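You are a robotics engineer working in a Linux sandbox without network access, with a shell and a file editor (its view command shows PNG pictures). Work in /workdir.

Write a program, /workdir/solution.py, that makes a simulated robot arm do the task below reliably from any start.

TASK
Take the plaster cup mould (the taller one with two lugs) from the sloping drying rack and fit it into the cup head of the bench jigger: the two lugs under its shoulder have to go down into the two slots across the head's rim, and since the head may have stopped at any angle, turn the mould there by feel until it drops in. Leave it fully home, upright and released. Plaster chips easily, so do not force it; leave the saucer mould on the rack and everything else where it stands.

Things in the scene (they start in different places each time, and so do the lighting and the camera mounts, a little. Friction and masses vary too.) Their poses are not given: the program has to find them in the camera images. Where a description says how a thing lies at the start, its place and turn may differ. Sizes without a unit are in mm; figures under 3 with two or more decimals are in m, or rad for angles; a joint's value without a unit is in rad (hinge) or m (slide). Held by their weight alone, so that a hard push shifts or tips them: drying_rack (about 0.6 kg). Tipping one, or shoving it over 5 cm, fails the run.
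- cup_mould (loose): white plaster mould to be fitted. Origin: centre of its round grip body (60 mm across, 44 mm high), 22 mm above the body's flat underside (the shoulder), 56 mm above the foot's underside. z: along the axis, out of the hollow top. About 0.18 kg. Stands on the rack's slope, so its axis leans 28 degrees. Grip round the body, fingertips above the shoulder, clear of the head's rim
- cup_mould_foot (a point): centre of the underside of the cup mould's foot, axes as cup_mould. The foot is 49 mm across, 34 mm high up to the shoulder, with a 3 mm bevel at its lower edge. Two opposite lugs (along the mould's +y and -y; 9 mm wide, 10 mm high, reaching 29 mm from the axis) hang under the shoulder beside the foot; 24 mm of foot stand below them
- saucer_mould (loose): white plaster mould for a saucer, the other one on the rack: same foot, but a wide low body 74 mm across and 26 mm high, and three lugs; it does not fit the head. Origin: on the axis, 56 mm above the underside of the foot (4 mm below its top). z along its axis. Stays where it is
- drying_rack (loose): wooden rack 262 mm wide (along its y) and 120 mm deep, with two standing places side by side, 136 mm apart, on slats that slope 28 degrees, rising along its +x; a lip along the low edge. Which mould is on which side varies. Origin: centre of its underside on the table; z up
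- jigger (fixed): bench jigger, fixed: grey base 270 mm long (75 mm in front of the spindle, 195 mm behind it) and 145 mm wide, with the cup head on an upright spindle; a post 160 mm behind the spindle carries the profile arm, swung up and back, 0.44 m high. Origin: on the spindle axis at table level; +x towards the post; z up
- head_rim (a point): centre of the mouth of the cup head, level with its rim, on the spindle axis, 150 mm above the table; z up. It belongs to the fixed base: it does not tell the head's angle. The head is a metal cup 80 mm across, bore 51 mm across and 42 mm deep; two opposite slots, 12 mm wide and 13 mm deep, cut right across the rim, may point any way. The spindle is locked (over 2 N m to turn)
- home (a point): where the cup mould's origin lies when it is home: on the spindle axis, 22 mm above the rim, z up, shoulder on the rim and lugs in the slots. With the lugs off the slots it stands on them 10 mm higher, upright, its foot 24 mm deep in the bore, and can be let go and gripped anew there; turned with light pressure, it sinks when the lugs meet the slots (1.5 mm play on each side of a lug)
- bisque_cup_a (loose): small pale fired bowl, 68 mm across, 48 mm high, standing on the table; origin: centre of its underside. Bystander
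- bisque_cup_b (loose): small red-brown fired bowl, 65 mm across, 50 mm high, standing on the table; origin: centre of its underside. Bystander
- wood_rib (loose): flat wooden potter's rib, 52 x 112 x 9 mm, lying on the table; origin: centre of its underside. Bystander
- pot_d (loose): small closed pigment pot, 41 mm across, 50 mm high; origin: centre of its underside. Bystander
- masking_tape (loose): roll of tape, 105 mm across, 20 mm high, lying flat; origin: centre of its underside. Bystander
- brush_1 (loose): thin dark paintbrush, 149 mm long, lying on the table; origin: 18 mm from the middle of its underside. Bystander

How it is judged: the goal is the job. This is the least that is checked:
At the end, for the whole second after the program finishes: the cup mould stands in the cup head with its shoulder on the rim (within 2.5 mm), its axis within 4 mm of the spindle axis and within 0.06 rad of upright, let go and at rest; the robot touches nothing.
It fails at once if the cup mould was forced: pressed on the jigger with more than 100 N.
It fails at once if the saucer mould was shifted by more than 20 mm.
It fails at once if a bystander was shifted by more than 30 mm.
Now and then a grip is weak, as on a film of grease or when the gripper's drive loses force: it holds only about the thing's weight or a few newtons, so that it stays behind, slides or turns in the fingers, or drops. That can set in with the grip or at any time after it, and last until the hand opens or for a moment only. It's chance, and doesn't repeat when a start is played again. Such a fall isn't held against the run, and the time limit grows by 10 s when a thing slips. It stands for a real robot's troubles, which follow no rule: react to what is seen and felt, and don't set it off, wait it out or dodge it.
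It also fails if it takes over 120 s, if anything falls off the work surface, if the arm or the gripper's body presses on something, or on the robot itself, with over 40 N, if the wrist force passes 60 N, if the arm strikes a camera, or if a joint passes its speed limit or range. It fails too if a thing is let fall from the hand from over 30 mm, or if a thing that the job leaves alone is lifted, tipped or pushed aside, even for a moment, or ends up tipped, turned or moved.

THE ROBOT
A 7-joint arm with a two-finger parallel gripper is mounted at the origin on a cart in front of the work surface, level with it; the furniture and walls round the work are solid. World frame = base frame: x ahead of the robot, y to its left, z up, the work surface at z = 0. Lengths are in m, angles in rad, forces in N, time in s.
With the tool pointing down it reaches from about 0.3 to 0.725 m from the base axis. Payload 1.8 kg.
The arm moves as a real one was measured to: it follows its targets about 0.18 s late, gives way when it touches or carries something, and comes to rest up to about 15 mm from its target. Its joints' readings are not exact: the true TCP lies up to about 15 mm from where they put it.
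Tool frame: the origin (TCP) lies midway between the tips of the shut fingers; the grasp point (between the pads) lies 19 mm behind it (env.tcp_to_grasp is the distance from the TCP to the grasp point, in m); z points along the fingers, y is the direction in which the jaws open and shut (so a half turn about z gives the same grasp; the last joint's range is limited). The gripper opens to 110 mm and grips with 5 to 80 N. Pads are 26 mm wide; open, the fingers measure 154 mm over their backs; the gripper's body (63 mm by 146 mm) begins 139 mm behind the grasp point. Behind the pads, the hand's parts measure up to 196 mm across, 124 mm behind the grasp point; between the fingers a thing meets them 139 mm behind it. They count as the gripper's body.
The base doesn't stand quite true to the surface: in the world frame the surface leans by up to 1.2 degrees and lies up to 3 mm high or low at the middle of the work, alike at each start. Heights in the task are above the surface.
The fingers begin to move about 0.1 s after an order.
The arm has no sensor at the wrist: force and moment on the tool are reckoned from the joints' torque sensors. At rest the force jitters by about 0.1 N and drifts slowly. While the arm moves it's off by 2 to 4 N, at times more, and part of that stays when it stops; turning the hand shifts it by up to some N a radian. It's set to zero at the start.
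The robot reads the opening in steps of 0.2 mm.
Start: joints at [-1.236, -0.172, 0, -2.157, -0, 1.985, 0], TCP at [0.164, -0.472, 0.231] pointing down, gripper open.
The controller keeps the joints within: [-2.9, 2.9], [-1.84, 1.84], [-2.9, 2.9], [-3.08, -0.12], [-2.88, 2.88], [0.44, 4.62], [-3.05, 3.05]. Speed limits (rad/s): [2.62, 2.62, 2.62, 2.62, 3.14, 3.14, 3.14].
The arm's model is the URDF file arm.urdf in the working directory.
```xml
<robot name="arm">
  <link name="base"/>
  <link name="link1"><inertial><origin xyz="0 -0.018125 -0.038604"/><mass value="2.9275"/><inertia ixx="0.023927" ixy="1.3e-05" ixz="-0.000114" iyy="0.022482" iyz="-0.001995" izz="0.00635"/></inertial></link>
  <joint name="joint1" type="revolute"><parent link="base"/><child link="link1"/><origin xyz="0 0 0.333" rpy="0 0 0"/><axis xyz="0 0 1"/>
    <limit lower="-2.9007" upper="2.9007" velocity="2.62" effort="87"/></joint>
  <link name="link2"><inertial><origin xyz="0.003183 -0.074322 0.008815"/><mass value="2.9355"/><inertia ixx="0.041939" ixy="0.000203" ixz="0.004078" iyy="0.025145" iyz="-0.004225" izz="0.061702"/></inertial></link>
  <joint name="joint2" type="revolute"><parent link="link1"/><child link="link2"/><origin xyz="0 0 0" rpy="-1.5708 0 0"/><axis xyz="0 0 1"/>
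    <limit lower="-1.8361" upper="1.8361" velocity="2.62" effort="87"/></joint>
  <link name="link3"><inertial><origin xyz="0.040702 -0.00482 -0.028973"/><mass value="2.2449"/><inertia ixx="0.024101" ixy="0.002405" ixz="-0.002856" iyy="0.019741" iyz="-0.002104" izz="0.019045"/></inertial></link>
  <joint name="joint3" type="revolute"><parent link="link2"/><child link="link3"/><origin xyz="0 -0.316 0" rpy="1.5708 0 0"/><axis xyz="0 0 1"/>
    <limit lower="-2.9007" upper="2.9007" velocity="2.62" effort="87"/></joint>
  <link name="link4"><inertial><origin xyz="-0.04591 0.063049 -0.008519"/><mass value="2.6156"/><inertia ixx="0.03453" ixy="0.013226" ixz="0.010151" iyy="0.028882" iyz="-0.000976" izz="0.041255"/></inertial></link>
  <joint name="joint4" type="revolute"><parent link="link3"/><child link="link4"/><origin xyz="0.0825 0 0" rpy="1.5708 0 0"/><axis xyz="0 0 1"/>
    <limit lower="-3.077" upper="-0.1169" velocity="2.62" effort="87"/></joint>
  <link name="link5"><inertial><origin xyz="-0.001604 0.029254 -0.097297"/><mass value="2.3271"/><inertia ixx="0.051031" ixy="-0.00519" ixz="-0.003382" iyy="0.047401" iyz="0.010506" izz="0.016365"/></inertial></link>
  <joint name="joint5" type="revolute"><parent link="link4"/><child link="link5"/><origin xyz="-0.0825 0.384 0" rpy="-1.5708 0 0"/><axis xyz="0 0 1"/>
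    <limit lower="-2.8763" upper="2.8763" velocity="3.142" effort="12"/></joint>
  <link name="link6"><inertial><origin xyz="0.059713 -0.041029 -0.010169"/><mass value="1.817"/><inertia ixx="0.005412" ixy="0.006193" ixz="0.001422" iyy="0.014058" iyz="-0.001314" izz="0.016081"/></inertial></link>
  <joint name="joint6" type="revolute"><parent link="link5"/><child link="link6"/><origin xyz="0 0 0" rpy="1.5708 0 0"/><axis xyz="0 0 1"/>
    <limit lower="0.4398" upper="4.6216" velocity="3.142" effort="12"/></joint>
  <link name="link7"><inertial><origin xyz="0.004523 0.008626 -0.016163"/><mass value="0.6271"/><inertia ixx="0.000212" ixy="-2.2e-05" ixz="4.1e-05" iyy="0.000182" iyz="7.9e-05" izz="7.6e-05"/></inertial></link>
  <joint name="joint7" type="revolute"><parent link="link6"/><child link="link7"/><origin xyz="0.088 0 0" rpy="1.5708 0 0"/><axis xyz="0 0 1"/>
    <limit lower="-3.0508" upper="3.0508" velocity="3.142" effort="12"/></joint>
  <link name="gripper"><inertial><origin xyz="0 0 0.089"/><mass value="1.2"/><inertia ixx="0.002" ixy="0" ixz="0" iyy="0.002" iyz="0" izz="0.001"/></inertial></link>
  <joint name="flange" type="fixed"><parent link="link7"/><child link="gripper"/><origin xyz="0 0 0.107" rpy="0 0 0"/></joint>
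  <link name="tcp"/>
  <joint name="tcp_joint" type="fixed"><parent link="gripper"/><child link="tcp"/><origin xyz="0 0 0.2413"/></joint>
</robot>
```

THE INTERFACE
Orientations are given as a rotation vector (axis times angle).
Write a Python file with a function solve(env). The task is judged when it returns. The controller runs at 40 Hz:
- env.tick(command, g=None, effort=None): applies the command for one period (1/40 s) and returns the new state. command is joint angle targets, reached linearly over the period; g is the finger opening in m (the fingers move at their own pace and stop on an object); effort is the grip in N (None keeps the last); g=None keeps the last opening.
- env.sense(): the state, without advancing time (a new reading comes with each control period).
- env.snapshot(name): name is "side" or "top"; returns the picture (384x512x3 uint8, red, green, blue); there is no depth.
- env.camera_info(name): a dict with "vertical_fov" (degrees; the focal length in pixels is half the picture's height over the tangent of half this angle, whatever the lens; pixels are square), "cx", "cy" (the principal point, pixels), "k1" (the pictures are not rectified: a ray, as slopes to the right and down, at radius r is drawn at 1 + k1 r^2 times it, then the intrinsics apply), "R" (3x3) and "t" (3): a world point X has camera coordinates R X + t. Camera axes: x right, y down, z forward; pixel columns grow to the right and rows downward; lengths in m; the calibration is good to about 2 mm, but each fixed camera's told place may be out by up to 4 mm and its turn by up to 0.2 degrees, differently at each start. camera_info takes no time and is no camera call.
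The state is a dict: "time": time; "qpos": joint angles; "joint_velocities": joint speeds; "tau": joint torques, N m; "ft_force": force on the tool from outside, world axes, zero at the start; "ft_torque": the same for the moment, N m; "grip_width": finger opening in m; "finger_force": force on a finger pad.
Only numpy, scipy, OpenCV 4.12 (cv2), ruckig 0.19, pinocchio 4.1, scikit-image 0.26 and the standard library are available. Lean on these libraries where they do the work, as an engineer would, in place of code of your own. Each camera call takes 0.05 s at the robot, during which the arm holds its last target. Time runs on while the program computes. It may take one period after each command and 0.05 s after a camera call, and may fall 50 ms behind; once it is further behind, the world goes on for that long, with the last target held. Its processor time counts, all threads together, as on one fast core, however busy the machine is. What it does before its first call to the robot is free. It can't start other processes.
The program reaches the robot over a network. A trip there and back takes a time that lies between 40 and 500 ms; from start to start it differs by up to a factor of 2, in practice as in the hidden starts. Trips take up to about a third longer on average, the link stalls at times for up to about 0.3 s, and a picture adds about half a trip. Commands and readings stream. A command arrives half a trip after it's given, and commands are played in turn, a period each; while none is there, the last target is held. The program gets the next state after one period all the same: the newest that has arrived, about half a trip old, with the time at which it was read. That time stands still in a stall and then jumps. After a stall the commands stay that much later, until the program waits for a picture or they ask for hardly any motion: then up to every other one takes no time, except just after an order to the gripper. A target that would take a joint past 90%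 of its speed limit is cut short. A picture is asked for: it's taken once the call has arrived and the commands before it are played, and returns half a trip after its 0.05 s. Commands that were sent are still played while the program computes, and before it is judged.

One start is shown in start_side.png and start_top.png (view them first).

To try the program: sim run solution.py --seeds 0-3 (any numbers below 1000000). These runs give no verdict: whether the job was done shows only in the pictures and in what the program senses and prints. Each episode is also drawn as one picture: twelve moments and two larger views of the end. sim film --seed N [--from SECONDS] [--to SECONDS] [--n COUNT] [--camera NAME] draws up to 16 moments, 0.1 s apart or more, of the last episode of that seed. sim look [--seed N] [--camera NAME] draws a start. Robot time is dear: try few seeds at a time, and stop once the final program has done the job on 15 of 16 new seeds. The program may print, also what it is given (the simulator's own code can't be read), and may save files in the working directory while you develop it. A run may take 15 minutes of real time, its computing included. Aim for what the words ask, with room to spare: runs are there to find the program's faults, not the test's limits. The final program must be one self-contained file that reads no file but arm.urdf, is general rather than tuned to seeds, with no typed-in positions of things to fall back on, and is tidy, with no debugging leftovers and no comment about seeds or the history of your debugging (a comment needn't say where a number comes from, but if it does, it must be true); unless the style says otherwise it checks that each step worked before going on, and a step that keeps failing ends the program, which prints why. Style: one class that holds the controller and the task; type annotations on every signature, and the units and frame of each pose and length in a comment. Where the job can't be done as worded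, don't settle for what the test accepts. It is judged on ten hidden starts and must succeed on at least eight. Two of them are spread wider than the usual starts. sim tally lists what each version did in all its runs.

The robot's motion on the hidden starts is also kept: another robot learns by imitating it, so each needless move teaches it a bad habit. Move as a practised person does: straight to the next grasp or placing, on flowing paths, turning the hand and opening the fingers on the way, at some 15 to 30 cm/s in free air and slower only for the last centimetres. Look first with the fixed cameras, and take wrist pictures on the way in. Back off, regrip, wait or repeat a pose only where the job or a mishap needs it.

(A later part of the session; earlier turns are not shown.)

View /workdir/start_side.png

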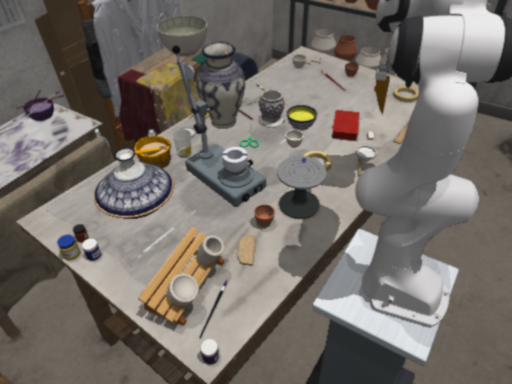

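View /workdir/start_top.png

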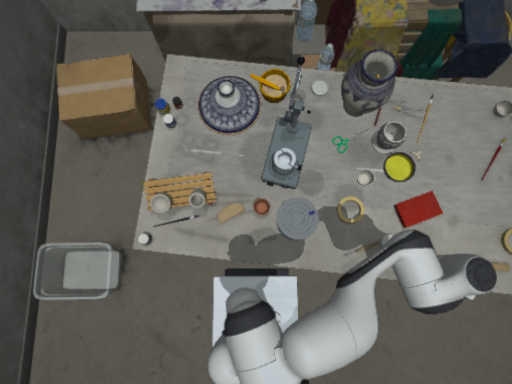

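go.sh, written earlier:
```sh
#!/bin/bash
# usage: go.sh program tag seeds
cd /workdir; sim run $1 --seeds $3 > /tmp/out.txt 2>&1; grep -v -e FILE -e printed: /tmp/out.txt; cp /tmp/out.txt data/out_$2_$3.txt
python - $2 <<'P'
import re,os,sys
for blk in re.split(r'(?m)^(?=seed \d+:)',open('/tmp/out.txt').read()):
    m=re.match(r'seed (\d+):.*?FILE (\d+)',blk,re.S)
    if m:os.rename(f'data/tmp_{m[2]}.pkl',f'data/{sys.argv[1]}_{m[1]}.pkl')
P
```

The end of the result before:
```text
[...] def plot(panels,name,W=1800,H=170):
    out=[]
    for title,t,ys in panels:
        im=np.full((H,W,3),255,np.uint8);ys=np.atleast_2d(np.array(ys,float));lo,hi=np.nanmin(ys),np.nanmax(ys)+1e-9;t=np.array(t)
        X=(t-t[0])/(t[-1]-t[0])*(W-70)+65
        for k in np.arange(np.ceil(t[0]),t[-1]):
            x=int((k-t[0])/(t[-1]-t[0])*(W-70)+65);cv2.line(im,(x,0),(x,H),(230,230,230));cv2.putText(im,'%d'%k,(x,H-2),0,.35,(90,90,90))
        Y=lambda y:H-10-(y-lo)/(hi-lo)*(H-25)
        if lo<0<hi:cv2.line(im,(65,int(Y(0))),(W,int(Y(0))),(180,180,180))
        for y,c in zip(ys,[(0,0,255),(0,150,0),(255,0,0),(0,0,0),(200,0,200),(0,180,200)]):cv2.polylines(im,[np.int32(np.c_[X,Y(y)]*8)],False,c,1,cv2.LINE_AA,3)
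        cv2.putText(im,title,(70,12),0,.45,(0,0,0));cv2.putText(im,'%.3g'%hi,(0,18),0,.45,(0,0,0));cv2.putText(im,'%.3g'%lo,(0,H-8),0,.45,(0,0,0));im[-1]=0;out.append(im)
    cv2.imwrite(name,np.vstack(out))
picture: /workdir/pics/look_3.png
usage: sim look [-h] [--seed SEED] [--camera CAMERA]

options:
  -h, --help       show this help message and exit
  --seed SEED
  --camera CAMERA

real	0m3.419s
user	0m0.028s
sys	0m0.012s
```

```bash
cd /workdir && mkdir -p looks && for s in $(seq 300 359); do p=$(sim look --seed $s --camera top | sed 's/picture: //'); mv $p looks/t$s.png; done; python - <<'E'
import cv2,numpy as np
T=[]
for s in range(300,360):
    im=cv2.imread(f'/workdir/looks/t{s}.png')
    if s==300:print(im.shape)
    im=cv2.resize(im,(512,384),interpolation=cv2.INTER_AREA)[95:255,135:335].copy();cv2.putText(im,str(s),(2,12),0,.45,(0,255,255));T.append(im)
cv2.imwrite('/tmp/a.png',np.vstack([np.hstack(T[i:i+10]) for i in range(0,60,10)]))
E
```

View /tmp/a.png

```text
(384, 512, 3)
```

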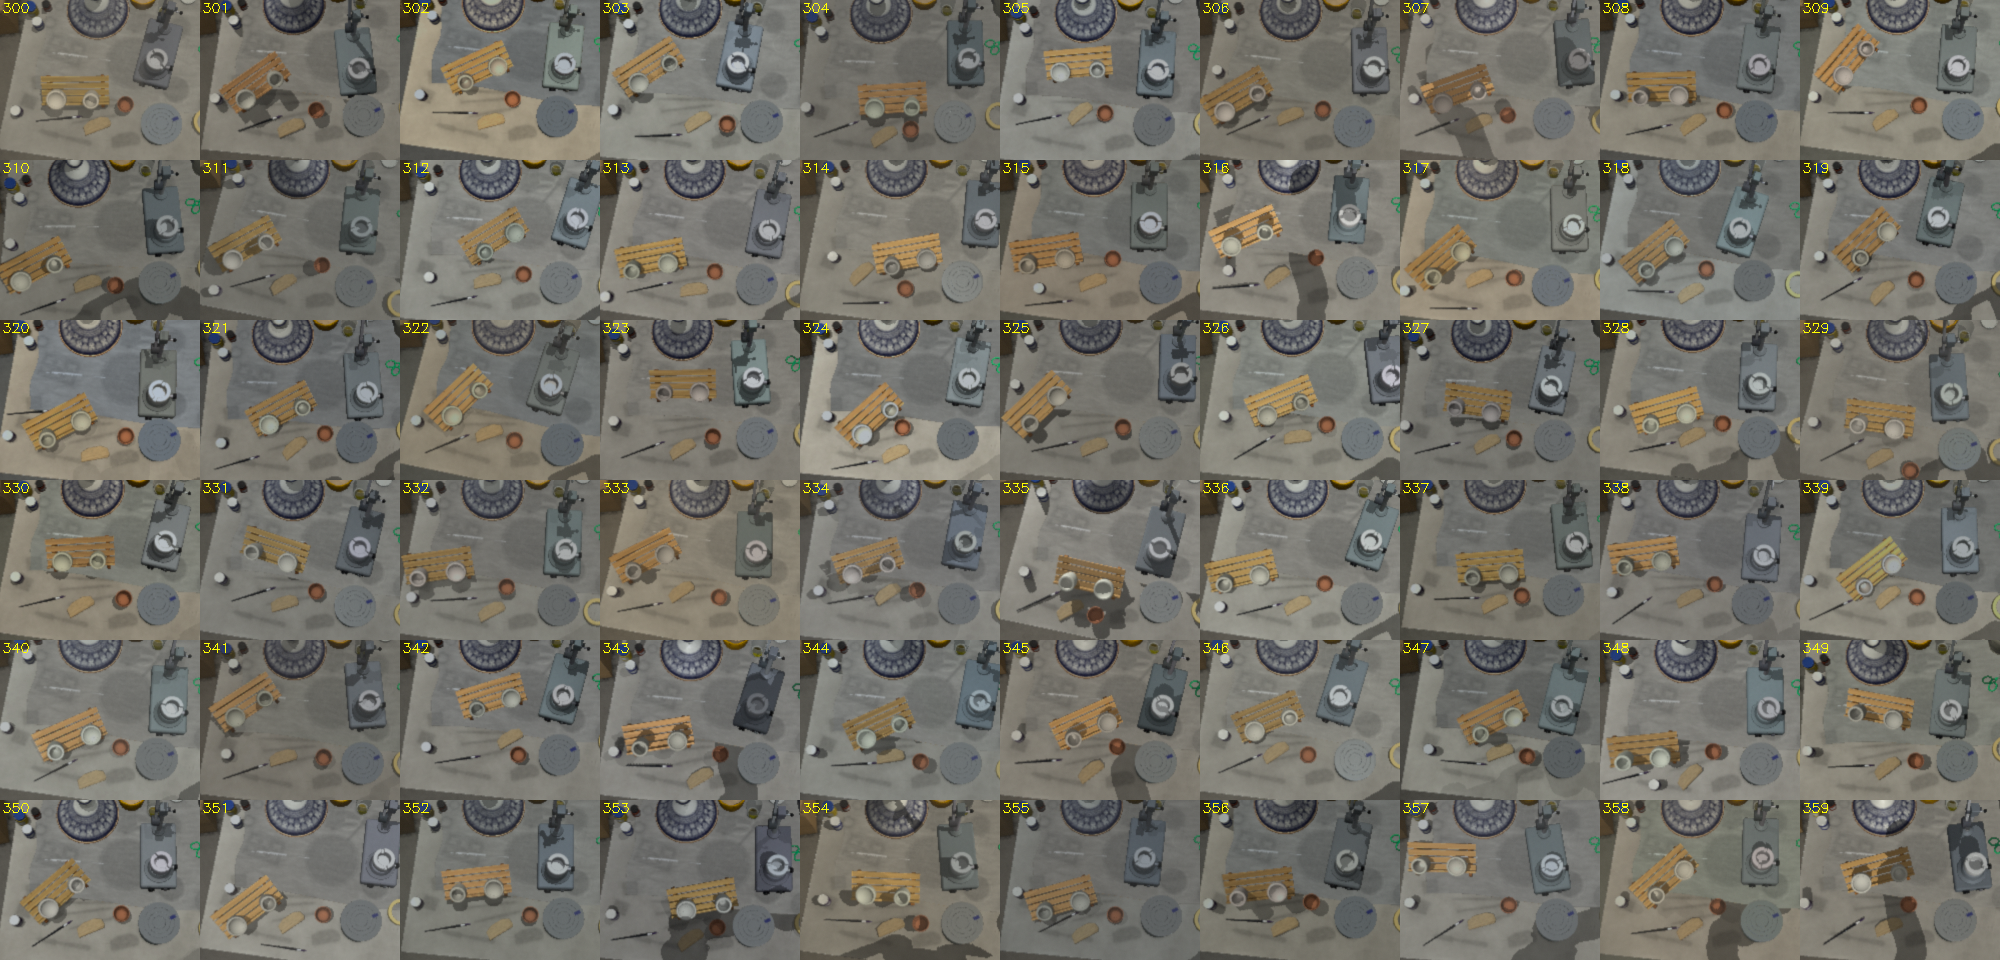

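```bash
cd /workdir && for s in 302 307 309 310 316 317 320 325 333 334 335 339 343 353 356 358 359; do o=$(sim run dev/capture.py --seeds $s | grep -o '/workdir/data/cap_[0-9]*.pkl'); mv $o data/s$s.pkl; done
cat > dev/starts.py <<'E'
import sys;sys.path[:0]=['/workdir/dev']
from ana import *
import off,glob,os,re
def starts():
    out={}
    for p in sorted(glob.glob('/workdir/data/s[0-9]*.pkl')):out[int(re.findall(r'\d+',os.path.basename(p))[0])]=pickle.load(open(p,'rb'))
    for p in sorted(glob.glob('/workdir/data/[vfd]*_*.pkl')):
        k=int(p[:-4].split('_')[-1])
        if k in out:continue
        d=pickle.load(open(p,'rb'));out[k]={**{q['cam']:q['im'] for q in d['pics'][:2]},**{c+'_info':d['info'][c] for c in S.CAMERAS}}
    return dict(sorted(out.items()))
def make(d):
    f=S.MouldFitter(off.Env(d));return f,{c:f.look(c) for c in S.CAMERAS}
if __name__=='__main__':
  np.set_printoptions(precision=2,suppress=True,linewidth=200)
  for k,d in starts().items():
    f,p=make(d);sc=[];o=f.fit_ring
    def fr(*a):r=o(*a);sc.append(r);return r
    f.fit_ring=fr;err=''
    try:f.find_mould(p)
    except RuntimeError as e:err+=str(e)
    n=len(sc)
    try:f.find_head(p)
    except RuntimeError as e:err+=str(e)
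    f.reconcile()
    q=np.array([r[1] for r in sc]);a=q[:8].reshape(2,4);b=a.sum(1).argmax()
    print(k,a[b],a[1-b],'m %.2f'%(a[b].sum()-a[1-b].sum()),np.round([sc[b*4][0],sc[b*4+2][0]],1).ravel(),np.sort(q[n:].reshape(-1,2).min(1))[::-1][:2],'res %.1f'%np.abs(np.concatenate([e() for _,e in f.evidence])).max(),err)
E
python dev/starts.py
```

```text
0 [1.84 1.32 1.72 1.25] [0.81 0.54 0.82 0.8 ] m 3.16 [ 1.   0.9  1.8 -1.2] [1.72 0.73] res 0.6 
1 [1.81 1.32 1.69 1.11] [0.75 0.57 0.67 0.71] m 3.22 [ 0.4 -0.2 -1.6  1. ] [1.82 0.89] res 0.4 
2 [1.73 1.34 1.83 1.08] [0.91 0.81 0.84 0.9 ] m 2.53 [0.2 0.8 0.6 0.2] [1.81 0.76] res 1.0 
3 [1.71 1.06 1.73 1.11] [0.72 0.76 0.65 0.78] m 2.71 [ 0.9  0.6 -0.4  1.8] [1.75 0.9 ] res 0.3 
4 [1.84 1.14 2.08 1.25] [0.77 0.64 0.71 0.84] m 3.34 [-0.2  1.1 -0.5  1.4] [1.77 0.93] res 1.0 
5 [2.38 1.32 2.04 1.27] [0.77 0.84 0.72 0.94] m 3.73 [ 0.4  0.7 -0.6  0.8] [1.96 0.94] res 0.4 
6 [1.57 1.03 1.63 0.93] [0.77 0.52 0.62 0.64] m 2.61 [ 1.   2.  -1.2  2.4] [1.6  0.87] res 0.4 
7 [2.33 1.41 2.07 1.22] [0.8  0.87 0.66 0.94] m 3.76 [0.8 0.3 0.3 0.5] [1.83 0.91] res 0.2 
8 [1.96 1.35 2.05 1.3 ] [0.77 0.71 0.72 0.87] m 3.60 [ 1.3 -1.  -0.5  0.8] [1.88 0.8 ] res 0.4 
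9 [2.11 1.46 1.93 1.26] [0.88 0.61 0.84 0.69] m 3.74 [-0.1  2.2  0.4 -0.6] [1.91 0.92] res 0.7 
10 [1.75 1.2  1.64 0.96] [0.67 0.61 0.54 0.81] m 2.91 [-0.2  1.3  0.2  0.1] [1.95 0.8 ] res 0.6 
11 [1.32 1.17 1.54 1.2 ] [1.13 0.63 1.13 0.71] m 1.64 [-2.8 -0.7  0.   1.5] [1.72 0.76] res 0.7 
12 [2.2  1.31 1.99 1.26] [0.89 0.86 0.77 0.77] m 3.46 [ 0.4 -0.   0.2  0.5] [1.83 0.89] res 0.6 
13 [2.17 1.11 1.78 1.16] [0.76 0.62 0.69 0.59] m 3.57 [ 1.5  0.   0.3 -0.4] [1.86 0.82] res 0.4 
14 [2.21 1.4  1.84 1.16] [0.65 0.65 0.64 0.86] m 3.80 [ 0.3 -0.1 -0.9  0.9] [1.8  0.85] res 0.5 
15 [2.3  1.48 1.92 1.29] [0.87 0.83 0.73 0.89] m 3.67 [ 0.6  0.9 -0.5  0. ] [1.85 0.91] res 0.3 
16 [2.17 1.23 1.96 1.25] [0.86 0.74 0.71 0.76] m 3.53 [ 0.1 -0.3  0.1  0.9] [1.84 0.89] res 0.3 
17 [1.38 1.2  1.39 0.99] [0.78 0.53 0.62 0.6 ] m 2.42 [ 0.3  0.4 -2.   1.5] [1.68 0.91] res 0.3 
18 [1.86 1.25 1.85 1.24] [0.73 0.76 0.75 0.65] m 3.31 [ 0.5  1.1 -0.9  0.7] [1.66 0.77] res 0.6 
19 [1.9  1.1  1.64 0.86] [0.7  0.66 0.56 0.81] m 2.77 [ 1.3 -1.5  0.5  0.6] [1.77 0.76] res 0.5 
20 [1.48 1.24 1.51 0.85] [1.2  0.89 0.59 0.95] m 1.46 [ 0.3 -1.9  1.7  1. ] [1.78 0.92] res 0.3 
100 [1.98 1.49 1.77 1.31] [0.85 0.73 0.89 0.57] m 3.51 [-0.6  1.2  0.8  0.6] [1.81 0.93] res 0.6 
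101 [2.15 1.19 1.96 1.09] [0.8  0.73 0.74 0.96] m 3.16 [ 0.8  0.3 -1.1  1.4] [1.95 1.06] res 0.2 
102 [1.5  1.06 1.52 1.15] [0.86 0.54 0.82 0.67] m 2.34 [ 3.6 -3.8  1.6 -1. ] [1.79 0.87] res 0.8 
103 [2.09 1.22 2.08 1.28] [0.79 1.1  0.75 0.91] m 3.12 [ 2.2 -2.8  2.2 -0.8] [1.96 0.93] res 0.5 
104 [1.99 1.19 1.78 1.08] [0.77 0.62 0.62 0.73] m 3.29 [ 1.5 -2.2  2.4  0.2] [1.88 0.76] res 0.2 
105 [1.97 1.45 1.82 1.38] [0.87 0.94 0.83 0.76] m 3.21 [ 2.4 -1.  -1.1 -0. ] [1.93 0.95] res 0.7 
106 [1.82 1.23 1.72 0.99] [0.61 0.87 0.54 0.99] m 2.75 [0.2 0.4 0.2 1.2] [1.71 0.82] res 0.4 
107 [2.   1.19 1.82 1.1 ] [0.85 0.69 0.68 0.75] m 3.15 [-0.2  0.8  0.6  0.7] [1.84 0.75] res 1.0 
108 [1.75 1.03 1.61 1.06] [0.76 0.7  0.64 0.73] m 2.61 [ 0.5 -0.7  1.8  0.8] [1.86 0.8 ] res 0.3 
109 [2.25 1.43 1.84 1.13] [0.75 0.87 0.68 0.82] m 3.53 [-0.8  1.5  1.   0.7] [1.96 0.84] res 0.3 
110 [1.59 1.28 1.77 1.36] [1.22 0.73 1.27 0.74] m 2.04 [-2.2 -0.2 -1.7  1.8] [1.44 0.81] res 0.7 
111 [2.14 1.15 1.89 0.83] [0.81 0.83 0.47 0.63] m 3.27 [ 1.  -0.4  0.2  1.7] [1.28 0.73] res 0.3 
112 [2.06 1.4  1.64 1.15] [0.77 0.53 0.7  0.65] m 3.60 [ 2.9 -2.2 -0.6  0.4] [1.87 0.84] res 0.5 
113 [2.19 1.41 1.72 1.07] [0.84 0.88 0.66 0.76] m 3.25 [ 0.9 -0.2  0.1  0.7] [1.8  0.81] res 1.0 
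114 [1.83 1.04 1.77 1.09] [0.8  0.92 0.71 0.87] m 2.44 [-0.5 -0.3  1.2  1.3] [1.85 0.92] res 0.5 
115 [1.77 1.11 1.8  1.13] [0.92 0.79 0.68 0.85] m 2.59 [ 0.9 -0.2  0.3  0.5] [1.8  0.83] res 0.3 
116 [1.81 1.25 1.85 1.16] [0.8  0.59 0.71 0.66] m 3.30 [ 0.3  0.8 -1.6  1.8] [1.72 0.64] res 0.3 
117 [0.75 0.71 1.32 0.74] [0.57 0.82 0.5  0.91] m 0.71 [ 0.3  2.6 -0.6  1. ] [1.68 0.79] res 0.1 the cup mould is not to be seen on the rack
118 [1.71 1.2  1.71 1.05] [0.76 0.58 0.62 0.78] m 2.93 [ 0.4 -0.7 -0.7  1. ] [1.77 0.97] res 0.5 
119 [2.   1.29 1.66 1.16] [0.84 0.73 0.77 0.74] m 3.03 [ 1.3 -0.1  1.  -0.5] [1.97 0.89] res 0.5 
302 [1.92 1.14 1.94 1.04] [0.75 0.64 0.66 0.88] m 3.11 [ 1.3  0.5  1.2 -0.7] [1.7  0.94] res 0.3 
307 [1.35 0.72 1.   0.7 ] [0.49 0.7  0.48 0.95] m 1.16 [ 1.2 -0.6  1.  -0.5] [1.15 0.76] res 0.5 
309 [1.45 0.99 1.82 0.99] [0.68 0.94 0.62 0.86] m 2.15 [1.8 1.5 0.6 0.4] [1.86 0.76] res 0.5 
310 [2.05 1.31 1.85 1.11] [0.61 0.51 0.56 0.8 ] m 3.82 [ 1.7 -0.1 -0.   0. ] [1.74 0.8 ] res 0.3 
316 [2.18 1.35 2.08 1.32] [0.67 0.59 0.68 0.85] m 4.13 [ 0.6  1.1 -2.1  1.8] [1.53 0.81] res 0.3 
317 [1.56 1.01 1.7  1.13] [0.74 0.56 0.71 0.73] m 2.65 [ 1.5  1.  -1.2  0.7] [1.84 0.82] res 0.2 
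320 [1.8  1.05 1.94 1.23] [0.7  0.66 0.7  0.76] m 3.19 [ 0.9 -1.  -0.8  1.5] [1.87 0.91] res 0.5 
325 [1.46 1.02 1.55 1.07] [0.79 0.59 0.77 0.67] m 2.28 [ 0.2  1.  -0.5  1.1] [1.65 0.76] res 0.3 
333 [1.16 0.86 1.57 0.84] [0.68 0.53 0.65 0.72] m 1.85 [ 0.2  0.3 -0.1  0.4] [1.81 0.72] res 0.5 
334 [2.23 1.55 1.92 1.19] [0.93 0.7  0.79 0.71] m 3.77 [ 0.5  1.2 -0.5  0.3] [1.98 0.9 ] res 0.3 
335 [1.84 1.45 1.68 1.77] [1.39 0.9  1.49 0.87] m 2.09 [-0.8  0.2 -0.5 -0.1] [1.92 0.83] res 0.8 
339 [1.99 1.21 1.89 1.12] [0.73 0.76 0.61 0.88] m 3.23 [ 1.2  0.5 -1.4  1.3] [1.68 0.86] res 0.3 
343 [2.14 1.37 1.9  1.18] [0.6  0.68 0.56 0.89] m 3.86 [ 1.  -2.   1.4  1.7] [1.41 0.83] res 0.3 
353 [2.4  1.16 2.06 1.14] [0.8  1.16 0.77 0.87] m 3.16 [ 0.9 -0.6  0.6  0.8] [2.08 0.82] res 0.3 
356 [1.76 1.3  1.74 1.23] [0.91 0.57 0.87 0.63] m 3.05 [-0.8  1.1 -1.3  0.5] [1.78 0.76] res 0.3 
358 [1.87 1.09 1.9  1.19] [0.66 0.62 0.65 0.86] m 3.26 [-0.   1.1 -0.8  2.1] [2.08 0.76] res 0.2 
359 [0.44 1.39 0.87 1.27] [0.7  0.41 0.63 0.59] m 1.64 [ 0.4 -1.5 -0.   0.8] [1.68 0.85] res 0.2 the cup mould is not to be seen on the rack
```

```bash
cd /workdir && cat > /tmp/t5.py <<'E'
import sys;sys.path[:0]=['/workdir/dev']
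from starts import *
A=starts();T=[]
for k in (117,359,307,20,11):
    f,p=make(A[k])
    try:f.find_mould(p)
    except RuntimeError:pass
    f.find_head(p);f.reconcile();col=[]
    for c in S.CAMERAS:
        col.append(crop(A[k][c],f.project(c,f.find_rack(p).act(np.array([-.03,0,.09]))),45,4))
    col.append(np.hstack([crop(A[k][c],f.project(c,f.estimate['head']),22,4)[:180,:180] for c in S.CAMERAS]))
    col[-1]=cv2.resize(col[-1],(360,180));T.append(np.vstack(col))
cv2.imwrite('/tmp/a.png',np.hstack(T)[...,::-1])
E
python /tmp/t5.py
```

View /tmp/a.png

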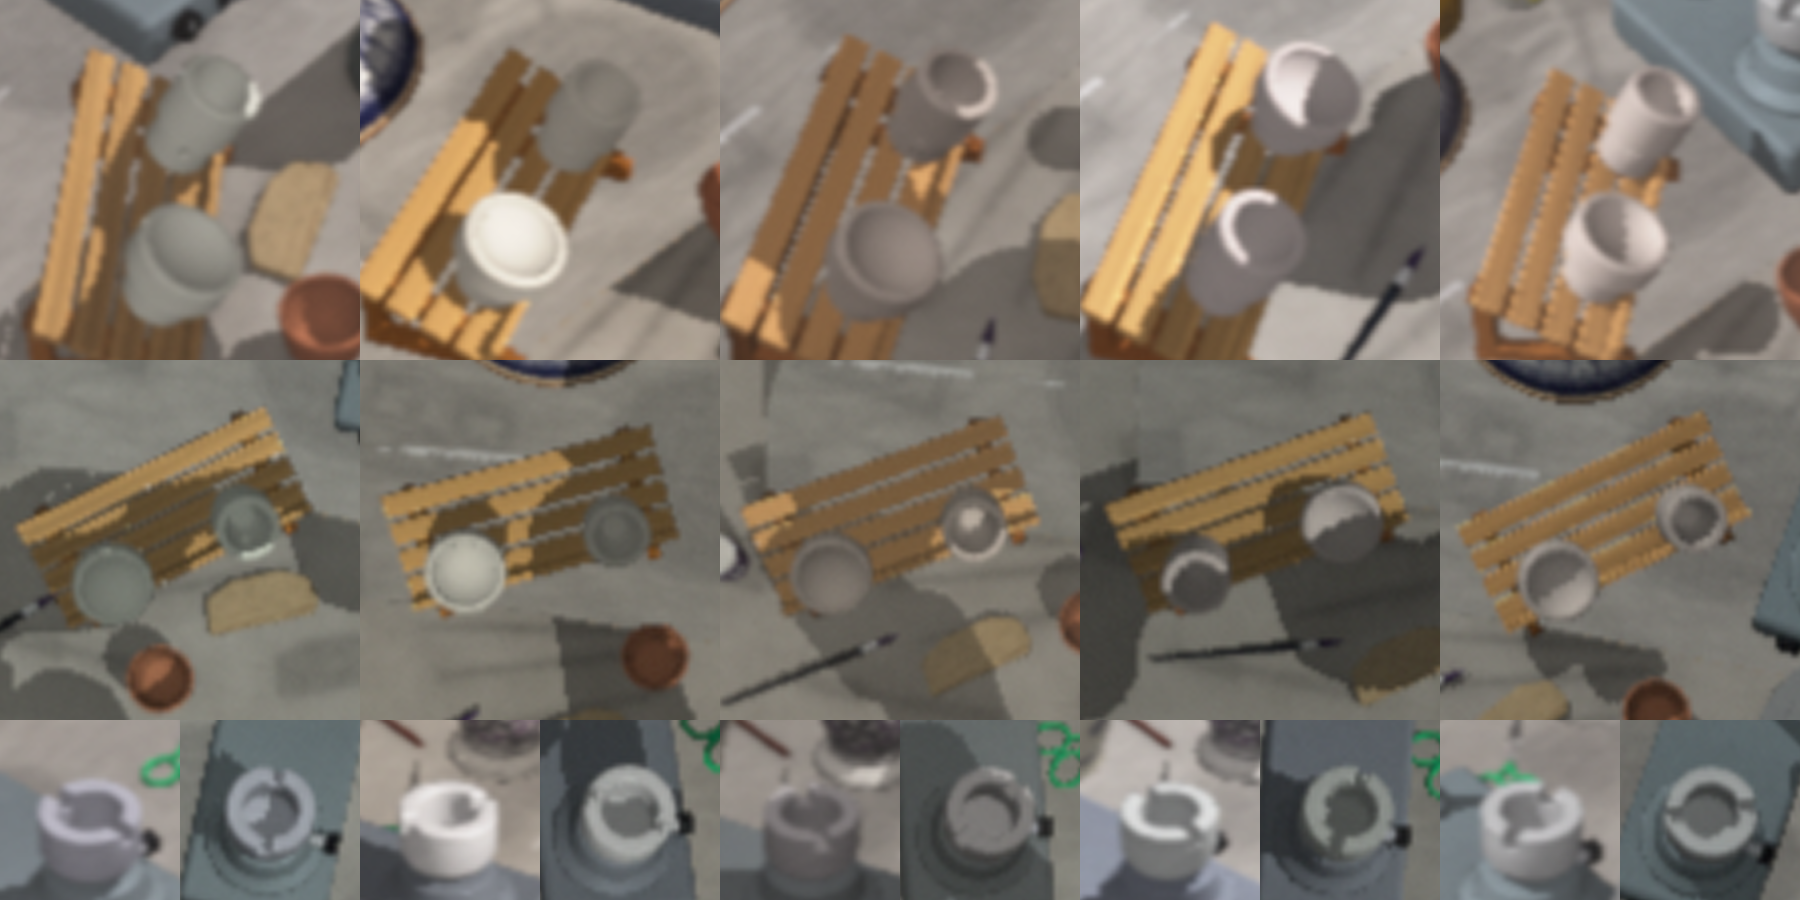

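```bash
cd /workdir && cat > /tmp/t6.py <<'E'
import sys;sys.path[:0]=['/workdir/dev']
from starts import *
np.set_printoptions(precision=2,suppress=True,linewidth=200)
A=starts();Z=S.Z
def ring(f,c,pic,pose,radii,knee,log,wood,flank=None):
    outer,inner=(f.trace(c,f.arc(r,0),pose.rotation,pose.translation) for r in radii)
    P=np.log(pic+12)*130 if log else pic;g=P[...,1].copy()
    w=1-(pic[...,2]+4)/(pic[...,0]+4)
    def score(s):
        o=outer[0]+s[:,None]
        ch=f.contrast(P,o,outer[1]);rim=np.arcsinh(np.sqrt((ch**2).mean(-1))/knee)
        h=np.arcsinh(-f.contrast(g,inner[0]+s[:,None],inner[1])/knee)
        r=(rim+h).mean(-1)/2
        if wood:r=r+wood*np.arcsinh(-f.contrast(w,o,outer[1])/.05).mean(-1)
        return r
    return f.search(score,[0,0],[6,6],[19,19])
D={}
for k,d in A.items():
    f,p=make(d);D[k]=(f,p,f.find_rack(p))
lean=pin.exp3(-S.SLOPE*S.Y);base={}
for var in ((10,0,0),(10,1,0),(5,1,0),(3,1,0),(5,1,.3),(3,1,.5)):
    M=[];sh=[];lo=[];wr=[]
    for k,(f,p,r) in D.items():
        L=[[ring(f,c,p[c],*x,*var) for c in S.CAMERAS for x in((r*pin.SE3(lean,S.CUP_PLACE*[1,s,1]),S.CUP_RING),(r*pin.SE3(lean,S.SAUCER_PLACE*[1,-s,1]),S.SAUCER_RING))] for s in(-1,1)]
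        q=np.array([[x[1] for x in l] for l in L]);b=base.setdefault(k,(q.sum(1).argmax(),np.r_[L[q.sum(1).argmax()][0][0],L[q.sum(1).argmax()][2][0]]))
        M.append(q[b[0]].sum()-q[1-b[0]].sum());sh.append(np.r_[L[b[0]][0][0],L[b[0]][2][0]]-b[1]);lo.append(q[b[0]][[0,2]]);wr.append(q[1-b[0]][[0,2]])
    M=np.array(M);i=M.argsort()[:5];K=np.array(list(D));sh=np.array(sh);j=abs(sh).max(1).argsort()[-3:]
    print(var,'margin',K[i],M[i],'med %.2f'%np.median(M),'shift bias',sh.mean(0),sh.std(0),K[j],abs(sh).max(1)[j],'low',np.sort(lo,0)[:3].T.ravel(),'wrong',np.median(wr,0))
E
python /tmp/t6.py
```

```text
(10, 0, 0) margin [117 307  20  11 359] [0.71 1.16 1.46 1.64 1.64] med 3.16 shift bias [0. 0. 0. 0.] [0. 0. 0. 0.] [356 358 359] [0. 0. 0.] low [0.44 0.75 1.16 0.87 1.   1.32] wrong [0.77 0.69]
(10, 1, 0) margin [117 307 359  20  11] [0.73 1.13 1.42 1.61 1.64] med 2.97 shift bias [0.02 0.02 0.   0.  ] [0.06 0.04 0.03 0.04] [317 102 110] [0.12 0.13 0.25] low [0.44 0.74 1.19 1.08 1.12 1.38] wrong [0.65 0.69]
(5, 1, 0) margin [117 307 359  11  20] [1.01 1.39 1.84 2.07 2.15] med 3.73 shift bias [0.03 0.02 0.   0.  ] [0.06 0.05 0.04 0.06] [359 317  20] [0.25 0.25 0.25] low [0.73 1.11 1.64 1.57 1.63 1.96] wrong [0.98 1.01]
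(3, 1, 0) margin [117 307 359  11  20] [1.16 1.5  2.08 2.34 2.53] med 4.21 shift bias [0.03 0.02 0.   0.  ] [0.08 0.06 0.04 0.07] [ 20   2 317] [0.25 0.25 0.38] low [0.99 1.42 1.98 1.92 2.1  2.41] wrong [1.24 1.28]
(5, 1, 0.3) margin [307 117  11  20 309] [1.5  1.76 2.31 2.57 2.69] med 4.13 shift bias [-0.03  0.01 -0.02 -0.08] [0.09 0.06 0.06 0.07] [309 110 359] [0.25 0.25 0.37] low [0.75 1.16 1.71 1.85 2.02 2.27] wrong [1.1  1.28]
(3, 1, 0.5) margin [307 117  11 309  20] [1.69 2.22 2.74 3.18 3.23] med 4.86 shift bias [-0.04  0.   -0.01 -0.11] [0.1  0.07 0.07 0.08] [110 309 359] [0.25 0.25 0.37] low [1.02 1.51 2.09 2.38 2.75 2.94] wrong [1.46 1.72]
```

```bash
cd /workdir && cat > /tmp/t7.py <<'E'
exec(open('/tmp/t6.py').read().split('for var in')[0])
def ring2(f,c,pic,rings,knee,log,wood):
    T=[[f.trace(c,f.arc(r,0),pose.rotation,pose.translation) for r in radii] for pose,radii in rings]
    outer,inner=[f.join(*[t[i] for t in T]) for i in(0,1)]
    P=np.log(pic+12)*130 if log else pic;g=P[...,1].copy()
    w=1-(pic[...,2]+4)/(pic[...,0]+4)
    def score(s):
        o=outer[0]+s[:,None]
        ch=f.contrast(P,o,outer[1]);rim=np.arcsinh(np.sqrt((ch**2).mean(-1))/knee)
        h=np.arcsinh(-f.contrast(g,inner[0]+s[:,None],inner[1])/knee)
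        r=(rim+h).mean(-1)/2
        if wood:r=r+wood*np.arcsinh(-f.contrast(w,o,outer[1])/.05).mean(-1)
        return r
    return f.search(score,[0,0],[6,6],[19,19])
df=[]
for var in ((10,0,0),(5,0,0),(5,1,0),(5,0,.3),(10,0,.3)):
    M=[]
    for k,(f,p,r) in D.items():
        R=[((r*pin.SE3(lean,S.CUP_PLACE*[1,s,1]),S.CUP_RING),(r*pin.SE3(lean,S.SAUCER_PLACE*[1,-s,1]),S.SAUCER_RING)) for s in(-1,1)]
        if k not in base:
            L=[[ring(f,c,p[c],*x,10,0,0) for c in S.CAMERAS for x in rr] for rr in R];base[k]=int(np.argmax([sum(x[1] for x in l) for l in L]));l=L[base[k]];df.append(np.r_[l[0][0]-l[1][0],l[2][0]-l[3][0]])
        q=np.array([sum(ring2(f,c,p[c],rr,*var)[1]*2 for c in S.CAMERAS) for rr in R]);M.append(q[base[k]]-q[1-base[k]])
    M=np.array(M);i=M.argsort()[:5];K=np.array(list(D));print(var,K[i],M[i],np.median(M))
print(np.mean(df,0),np.std(df,0),np.abs(df).max(0))
E
python /tmp/t7.py
```

```text
(10, 0, 0) [359 307 117  20   6] [1.08 1.11 1.35 1.69 1.72] 3.1227906346321106
(5, 0, 0) [359 307 117   6  20] [1.3  1.47 1.87 2.22 2.24] 4.0370277762413025
(5, 1, 0) [359 307 117 309   6] [1.29 1.48 1.8  2.18 2.22] 3.863633453845978
(5, 0, 0.3) [307 359   6 117 309] [1.69 1.71 2.26 2.61 2.83] 4.435792565345764
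(10, 0, 0.3) [307 359   6 117  20] [1.32 1.49 1.72 1.95 2.3 ] 3.5002782940864563
[0.43 0.11 0.17 0.35] [0.6  0.88 0.87 0.45] [2.   1.92 2.12 1.75]
```

```bash
cd /workdir && cat > /tmp/t8.py <<'E'
exec(open('/tmp/t6.py').read().split('for var in')[0])
for var in ((10,0,0),(5,0,0),(5,1,0),(3,1,0)):
    H=[];pos=[]
    for k,(f,p,r) in D.items():
        sc=[]
        def fr(c,pic,pose,rad):x=ring(f,c,pic,pose,rad,*var);sc.append(x[1]);return x
        f.fit_ring=fr
        try:f.find_head(p)
        except RuntimeError:pass
        q=np.reshape(sc,(-1,2));a=q.min(1);b=q.mean(1);H.append([*np.sort(a)[::-1][:2],*np.sort(b)[::-1][:2],a.argmax()]);
    H=np.array(H);K=np.array(list(D))
    for o in(0,2):
        m=H[:,o]-H[:,o+1];i=m.argsort()[:4];print(var,'min' if o==0 else 'mean','true low',np.sort(H[:,o])[:4],'false hi',np.sort(H[:,o+1])[-3:],'margin',K[i],m[i])
print('rank',H[:,4])
# empty places
for var in((5,1,.3),(3,1,.5)):
  E=[];T=[]
  for n in [os.path.basename(x)[:-4] for x in sorted(glob.glob('data/v[234]_*.pkl')+glob.glob('data/d1_*.pkl'))]:
    d=rd(n);k=int(n.split('_')[1]);f,p,r=D[k];f.__dict__.pop('fit_ring',0);f.find_mould(p)
    last=[q for q in d['pics'] if q['cam']=='side'][-1]['im'];black=np.float32(np.percentile(last[::2,::2,2],0.1));L=np.maximum(last.astype(np.float32)-black,0)
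    E.append(ring(f,'side',L,f.rack_place,S.CUP_RING,*var)[1]);T.append([ring(f,c,p[c],f.rack_place,S.CUP_RING,*var)[1] for c in S.CAMERAS])
  print(var,np.sort(E),np.sort(T,0)[:4].T)
E
python /tmp/t8.py
```

```text
(10, 0, 0) min true low [1.15 1.28 1.41 1.44] false hi [0.95 0.97 1.06] margin [307 111 343 110] [0.39 0.54 0.58 0.62]
(10, 0, 0) mean true low [1.23 1.32 1.48 1.62] false hi [1.04 1.07 1.15] margin [111 307 343 110] [0.31 0.38 0.58 0.72]
(5, 0, 0) min true low [1.71 1.81 1.98 2.01] false hi [1.41 1.47 1.53] margin [307 111 110 343] [0.57 0.73 0.76 0.81]
(5, 0, 0) mean true low [1.76 1.9  2.1  2.21] false hi [1.5  1.5  1.56] margin [307 111 343 110] [0.49 0.54 0.84 0.86]
(5, 1, 0) min true low [1.77 1.84 1.92 1.93] false hi [1.63 1.65 1.79] margin [110 359 316 302] [0.14 0.51 0.54 0.63]
(5, 1, 0) mean true low [1.95 1.98 2.15 2.16] false hi [1.77 1.78 1.8 ] margin [110 111 307 302] [0.38 0.43 0.56 0.64]
(3, 1, 0) min true low [2.18 2.26 2.37 2.38] false hi [2.01 2.03 2.19] margin [110 359 316 101] [0.17 0.61 0.65 0.68]
(3, 1, 0) mean true low [2.4  2.41 2.6  2.62] false hi [2.18 2.18 2.2 ] margin [110 111 307 302] [0.42 0.51 0.61 0.69]
rank [0. 0. 0. 0. 0. 0. 0. 0. 0. 0. 0. 0. 0. 0. 0. 0. 0. 0. 0. 0. 0. 0. 0. 0. 0. 0. 0. 0. 0. 0. 0. 0. 0. 0. 0. 0. 0. 0. 0. 0. 0. 0. 0. 0. 0. 0. 0. 0. 0. 0. 0. 0. 0. 0. 0. 0. 0. 0.]
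(5, 1, 0.3) [0.58 0.61 0.61 0.61 0.62 0.62 0.62 0.65 0.67 0.67 0.69 0.73 0.73 0.74 0.76 0.77 0.78 0.82 0.86 0.9  0.97 0.98 0.99 1.02 1.03 1.16 1.24 1.32 1.49 3.1 ] [[1.71 1.8  2.22 2.22]
 [2.48 2.5  2.56 2.59]]
(3, 1, 0.5) [0.83 0.83 0.83 0.85 0.86 0.88 0.88 0.88 0.9  0.9  0.92 0.94 0.95 1.   1.01 1.03 1.06 1.06 1.15 1.21 1.23 1.24 1.27 1.29 1.3  1.47 1.59 1.61 1.7  3.84] [[2.09 2.23 2.66 2.74]
 [3.13 3.16 3.18 3.22]]
```

```bash
cd /workdir && cat > /tmp/e.py <<'E'
import sys;sys.path[:0]=['/workdir/dev']
from ed import *
between('    def fit_ring(','    # ------------------------------------------------------------------ finding','''    @staticmethod
    def warmth(picture: Array) -> Array:
        """How much redder than blue a picture is: this tells wood from plaster and table, in shadow too."""
        return 1 - (picture[..., 2] + 4) / (picture[..., 0] + 4)

    def fit_ring(self, camera: str, picture: Array, pose: pin.SE3, radii: tuple[float, float]) -> tuple[Array, float]:
        """Shift (px) and score of a bright flat ring with radii (m) near a pose (world frame, m)."""
        outer, inner = (self.trace(camera, self.arc(r, 0.0), pose.rotation, pose.translation) for r in radii)
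        green, warmth = cv2.extractChannel(picture, 1), self.warmth(picture)
        on_wood = radii != HEAD_RING

        def score(shifts: Array) -> Array:
            rim = self.edge_strength(picture, outer[0] + shifts[:, None], outer[1], 5.0)
            hollow = np.arcsinh(-self.contrast(green, inner[0] + shifts[:, None], inner[1]) / 5)
            wood = np.arcsinh(-self.contrast(warmth, outer[0] + shifts[:, None], outer[1]) / 0.05)
            return (0.5 * rim + 0.5 * hollow + 0.3 * on_wood * wood).mean(axis=-1)

        return self.search(score, [0, 0], [6, 6], [19, 19])

''')
rep('''normals: Array) -> Array:
        """How much the colour changes across an outline, either way, on a compressed scale."""''','''normals: Array, knee: float = 10.0) -> Array:
        """How much the colour changes across an outline, either way, on a scale compressed above the knee."""''')
rep("change, change) / 3) / 10)","change, change) / 3) / knee)")
rep("warmth = 1 - (picture[..., 2] + 4) / (picture[..., 0] + 4)\n\n            def","warmth = self.warmth(picture)\n\n            def")
rep("self.sight_on_rack(pictures, 0.8)","self.sight_on_rack(pictures, 1.0)")
rep('''        """Whether the mould's top shows at its place on the rack; if so, notes just where."""''','''        """Whether the mould's top shows at its place on the rack; if so, notes where the clearer views show it."""''')
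rep('''        if min(score for _, score in fits.values()) < least_score:
            return False''','''        best = max(score for _, score in fits.values())
        if best < least_score:
            return False''')
rep('''        for camera, (shift, _) in fits.items():
            self.sighted("mould", camera, lambda: self.mould().act(TOP * Z), shift, 0.2)''','''        for camera, (shift, score) in fits.items():
            if score > 0.6 * best:
                self.sighted("mould", camera, lambda: self.mould().act(TOP * Z), shift, 0.2)''')
rep("if quality < 1.05:","if quality < 1.1:")
rep('''        self.move(self.shifted(self.hand(self.reference), 0.09 * UP), 0.2)
        return self.take_stock(self.stand_clear)''','''        self.move(self.shifted(self.hand(self.reference), 0.09 * UP), 0.2)
        return self.take_stock(["side"], self.stand_clear)''')
rep("return self.take_stock(self.stand_clear)",'return self.take_stock(["side"], self.stand_clear)')
rep("return self.take_stock(self.give_up)",'return self.take_stock(CAMERAS, self.give_up)')
between("    def take_stock(","            self.reconcile()\n            return self.pick",'''    def take_stock(self, cameras: Sequence[str], otherwise: Step) -> Step | None:
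        """The step that is called for by where the cameras show the mould: in the head or on the rack."""
        pictures = {camera: self.look(camera) for camera in cameras}
        height = self.height_in_head(pictures["side"])
        if height is None:
            if not self.sight_on_rack(pictures, 1.55):
                return otherwise
''')
save()
E
python /tmp/e.py; awk 'length>120' solution.py; python dev/starts.py | awk '{print}' | sort -t m -k2 -n | head -12
cat > /tmp/t9.py <<'E'
import sys;sys.path[:0]=['/workdir/dev']
from starts import *
np.set_printoptions(precision=2,suppress=True,linewidth=200)
A=starts();E=[];T=[];tt=[]
for n in [os.path.basename(x)[:-4] for x in sorted(glob.glob('data/v[234]_*.pkl')+glob.glob('data/d1_*.pkl'))]:
    d=rd(n);k=int(n.split('_')[1]);f,p=make(A[k]);f.find_mould(p)
    last=[q for q in d['pics'] if q['cam']=='side'][-1]['im'];black=np.float32(np.percentile(last[::2,::2,2],0.1));L=np.maximum(last.astype(np.float32)-black,0)
    E.append(f.fit_ring('side',L,f.rack_place,S.CUP_RING)[1])
print(np.sort(E))
import time
for k,d in A.items():
    f,p=make(d);t=time.process_time();f.survey();tt.append(time.process_time()-t);T.append([f.fit_ring(c,p[c],f.rack_place,S.CUP_RING)[1] for c in S.CAMERAS])
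print(np.sort(T,0)[:8].T,np.mean(tt))
E
python /tmp/t9.py
```

```text
307 [1.89 1.32 1.71 1.48] [0.97 1.23 1.04 1.6 ] m 1.55 [ 1.2 -0.6  0.9 -0.7] [1.71 1.14] res 0.6 
117 [1.16 1.33 2.2  1.51] [0.98 1.24 1.   1.24] m 1.73 [ 0.2  2.6 -0.7  1. ] [2.32 1.12] res 0.1 
11 [1.78 1.91 2.54 2.16] [1.79 0.95 1.97 1.33] m 2.34 [-3.  -0.7 -0.1  1.5] [2.36 1.13] res 0.8 
20 [2.26 1.83 2.34 1.54] [1.71 1.31 1.11 1.46] m 2.38 [ 0.3 -1.9  1.7  0.9] [2.43 1.33] res 0.3 
359 [0.75 2.14 1.76 2.1 ] [1.05 0.75 1.13 1.12] m 2.69 [ 0.3 -1.5 -0.   0.4] [2.29 1.21] res 0.2 
309 [2.07 1.55 2.79 1.78] [1.2  1.41 1.2  1.46] m 2.92 [1.9 1.7 0.5 0.4] [2.41 1.12] res 0.2 
114 [2.68 1.27 2.67 1.91] [1.16 1.49 1.35 1.43] m 3.11 [-0.6 -0.3  1.1  1.2] [2.42 1.36] res 0.5 
333 [1.91 1.34 2.64 1.69] [1.14 0.86 1.29 1.18] m 3.11 [ 0.2  0.3 -0.   0.3] [2.44 1.09] res 0.6 
110 [2.45 1.83 2.82 2.3 ] [1.8  1.18 2.08 1.21] m 3.13 [-2.  -0.3 -1.7  1.6] [1.98 1.22] res 0.6 
17 [1.92 1.83 2.25 1.81] [1.3  1.07 1.23 1.07] m 3.15 [ 0.3  0.3 -2.2  1.5] [2.22 1.27] res 0.5 
335 [2.91 2.24 2.53 2.83] [2.1  1.49 2.33 1.4 ] m 3.19 [-0.7  0.2 -0.5 -0.1] [2.55 1.04] res 1.0 
6 [2.04 1.56 2.58 1.73] [1.24 0.89 1.22 1.2 ] m 3.36 [ 1.   2.  -1.3  2.4] [2.15 1.21] res 0.4 
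[0.61 0.65 0.66 0.67 0.67 0.68 0.73 0.74 0.76 0.77 0.77 0.77 0.78 0.79 0.8  0.84 0.85 0.9  0.91 0.93 0.93 1.   1.   1.07 1.07 1.08 1.08 1.14 1.2  3.19]
[[0.75 1.16 1.78 1.89 1.91 1.92 2.04 2.07]
 [1.71 1.76 2.2  2.25 2.34 2.41 2.48 2.52]] 0.18316420893103458
```

```bash
cd /workdir && sed -i 's/sight_on_rack(pictures, 1.55)/sight_on_rack(pictures, 1.45)/' solution.py && dev/go.sh dev/f_Slots.py fl 117; for s in 307 343 359; do dev/go.sh dev/wrap.py v5 $s; done
```

```text
seed 117: ran (17.82 s, 0.32 s of it while the program computed)
  peaks (forces smoothed over 0.04 s; joint_speed as a share of its limit): {'wrist_N': 8.13, 'joint_speed': 0.4}
    8.0 aim held [  2.4   0.  -11.8] pitch 0.07 j/s[1.2 1.3] j/t[-0.6 -0.3] s/s[0.3 0.4] s/s[0.3 0.4]
    10.3 turn sole [  2.2  -1.4 -25. ]
    14.5 release sole [ -0.1  -2.1 -35.8]
       height 0.3 q 1.57
    HOME
seed 117 drawn, picture: /workdir/pics/film_82_117.png
1 run
seed 307: ran (16.77 s, 0.3 s of it while the program computed)
  peaks (forces smoothed over 0.04 s; joint_speed as a share of its limit): {'wrist_N': 8.42, 'joint_speed': 0.35}
    9.0 aim held [ -1.3   0.  -12.8] pitch -0.00 j/s[-0.5  0.9] j/t[-1.4  0.3] s/s[ 0.9 -0.1] s/s[ 0.9 -0.1]
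    11.4 turn sole [  0.9  -0.4 -24.4]
    13.1 release sole [ -1.2  -0.2 -34.9]
       height -0.9 q 1.62
    HOME
seed 307 drawn, picture: /workdir/pics/film_83_307.png
1 run
seed 343: ran (22.15 s, 0.34 s of it while the program computed)
  peaks (forces smoothed over 0.04 s; joint_speed as a share of its limit): {'wrist_N': 7.05, 'joint_speed': 0.32}
    9.6 aim held [  1.3   0.  -11.5] pitch 0.00 j/s[0.9 0.4] j/t[0.2 1.2] s/s[0.  0.2] s/s[0.  0.1]
    12.0 turn sole [  0.8   0.1 -22. ]
    13.5 release sole [ -2.2   0.5 -34.9]
       height 8.5 q 1.30
    15.5 regrip 
    17.3 turn sole [ -0.3  -0.4 -25.5]
    18.7 release sole [ -0.8   0.6 -35.7]
       height -2.4 q 1.31
    HOME
seed 343 drawn, picture: /workdir/pics/film_84_343.png
1 run
seed 359: ran (16.62 s, 0.28 s of it while the program computed)
  peaks (forces smoothed over 0.04 s; joint_speed as a share of its limit): {'wrist_N': 7.93, 'joint_speed': 0.36}
    8.9 aim held [ -1.9   0.  -12.4] pitch -0.00 j/s[-0.2 -0.6] j/t[-0.9 -0.2] s/s[-0.1 -0.4] s/s[-0.2 -0.4]
    11.3 turn sole [  2.   -0.9 -23.8]
    13.1 release sole [  2.8  -0.9 -34.4]
       height 0.3 q 1.29
    HOME
seed 359 drawn, picture: /workdir/pics/film_85_359.png
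1 run
```

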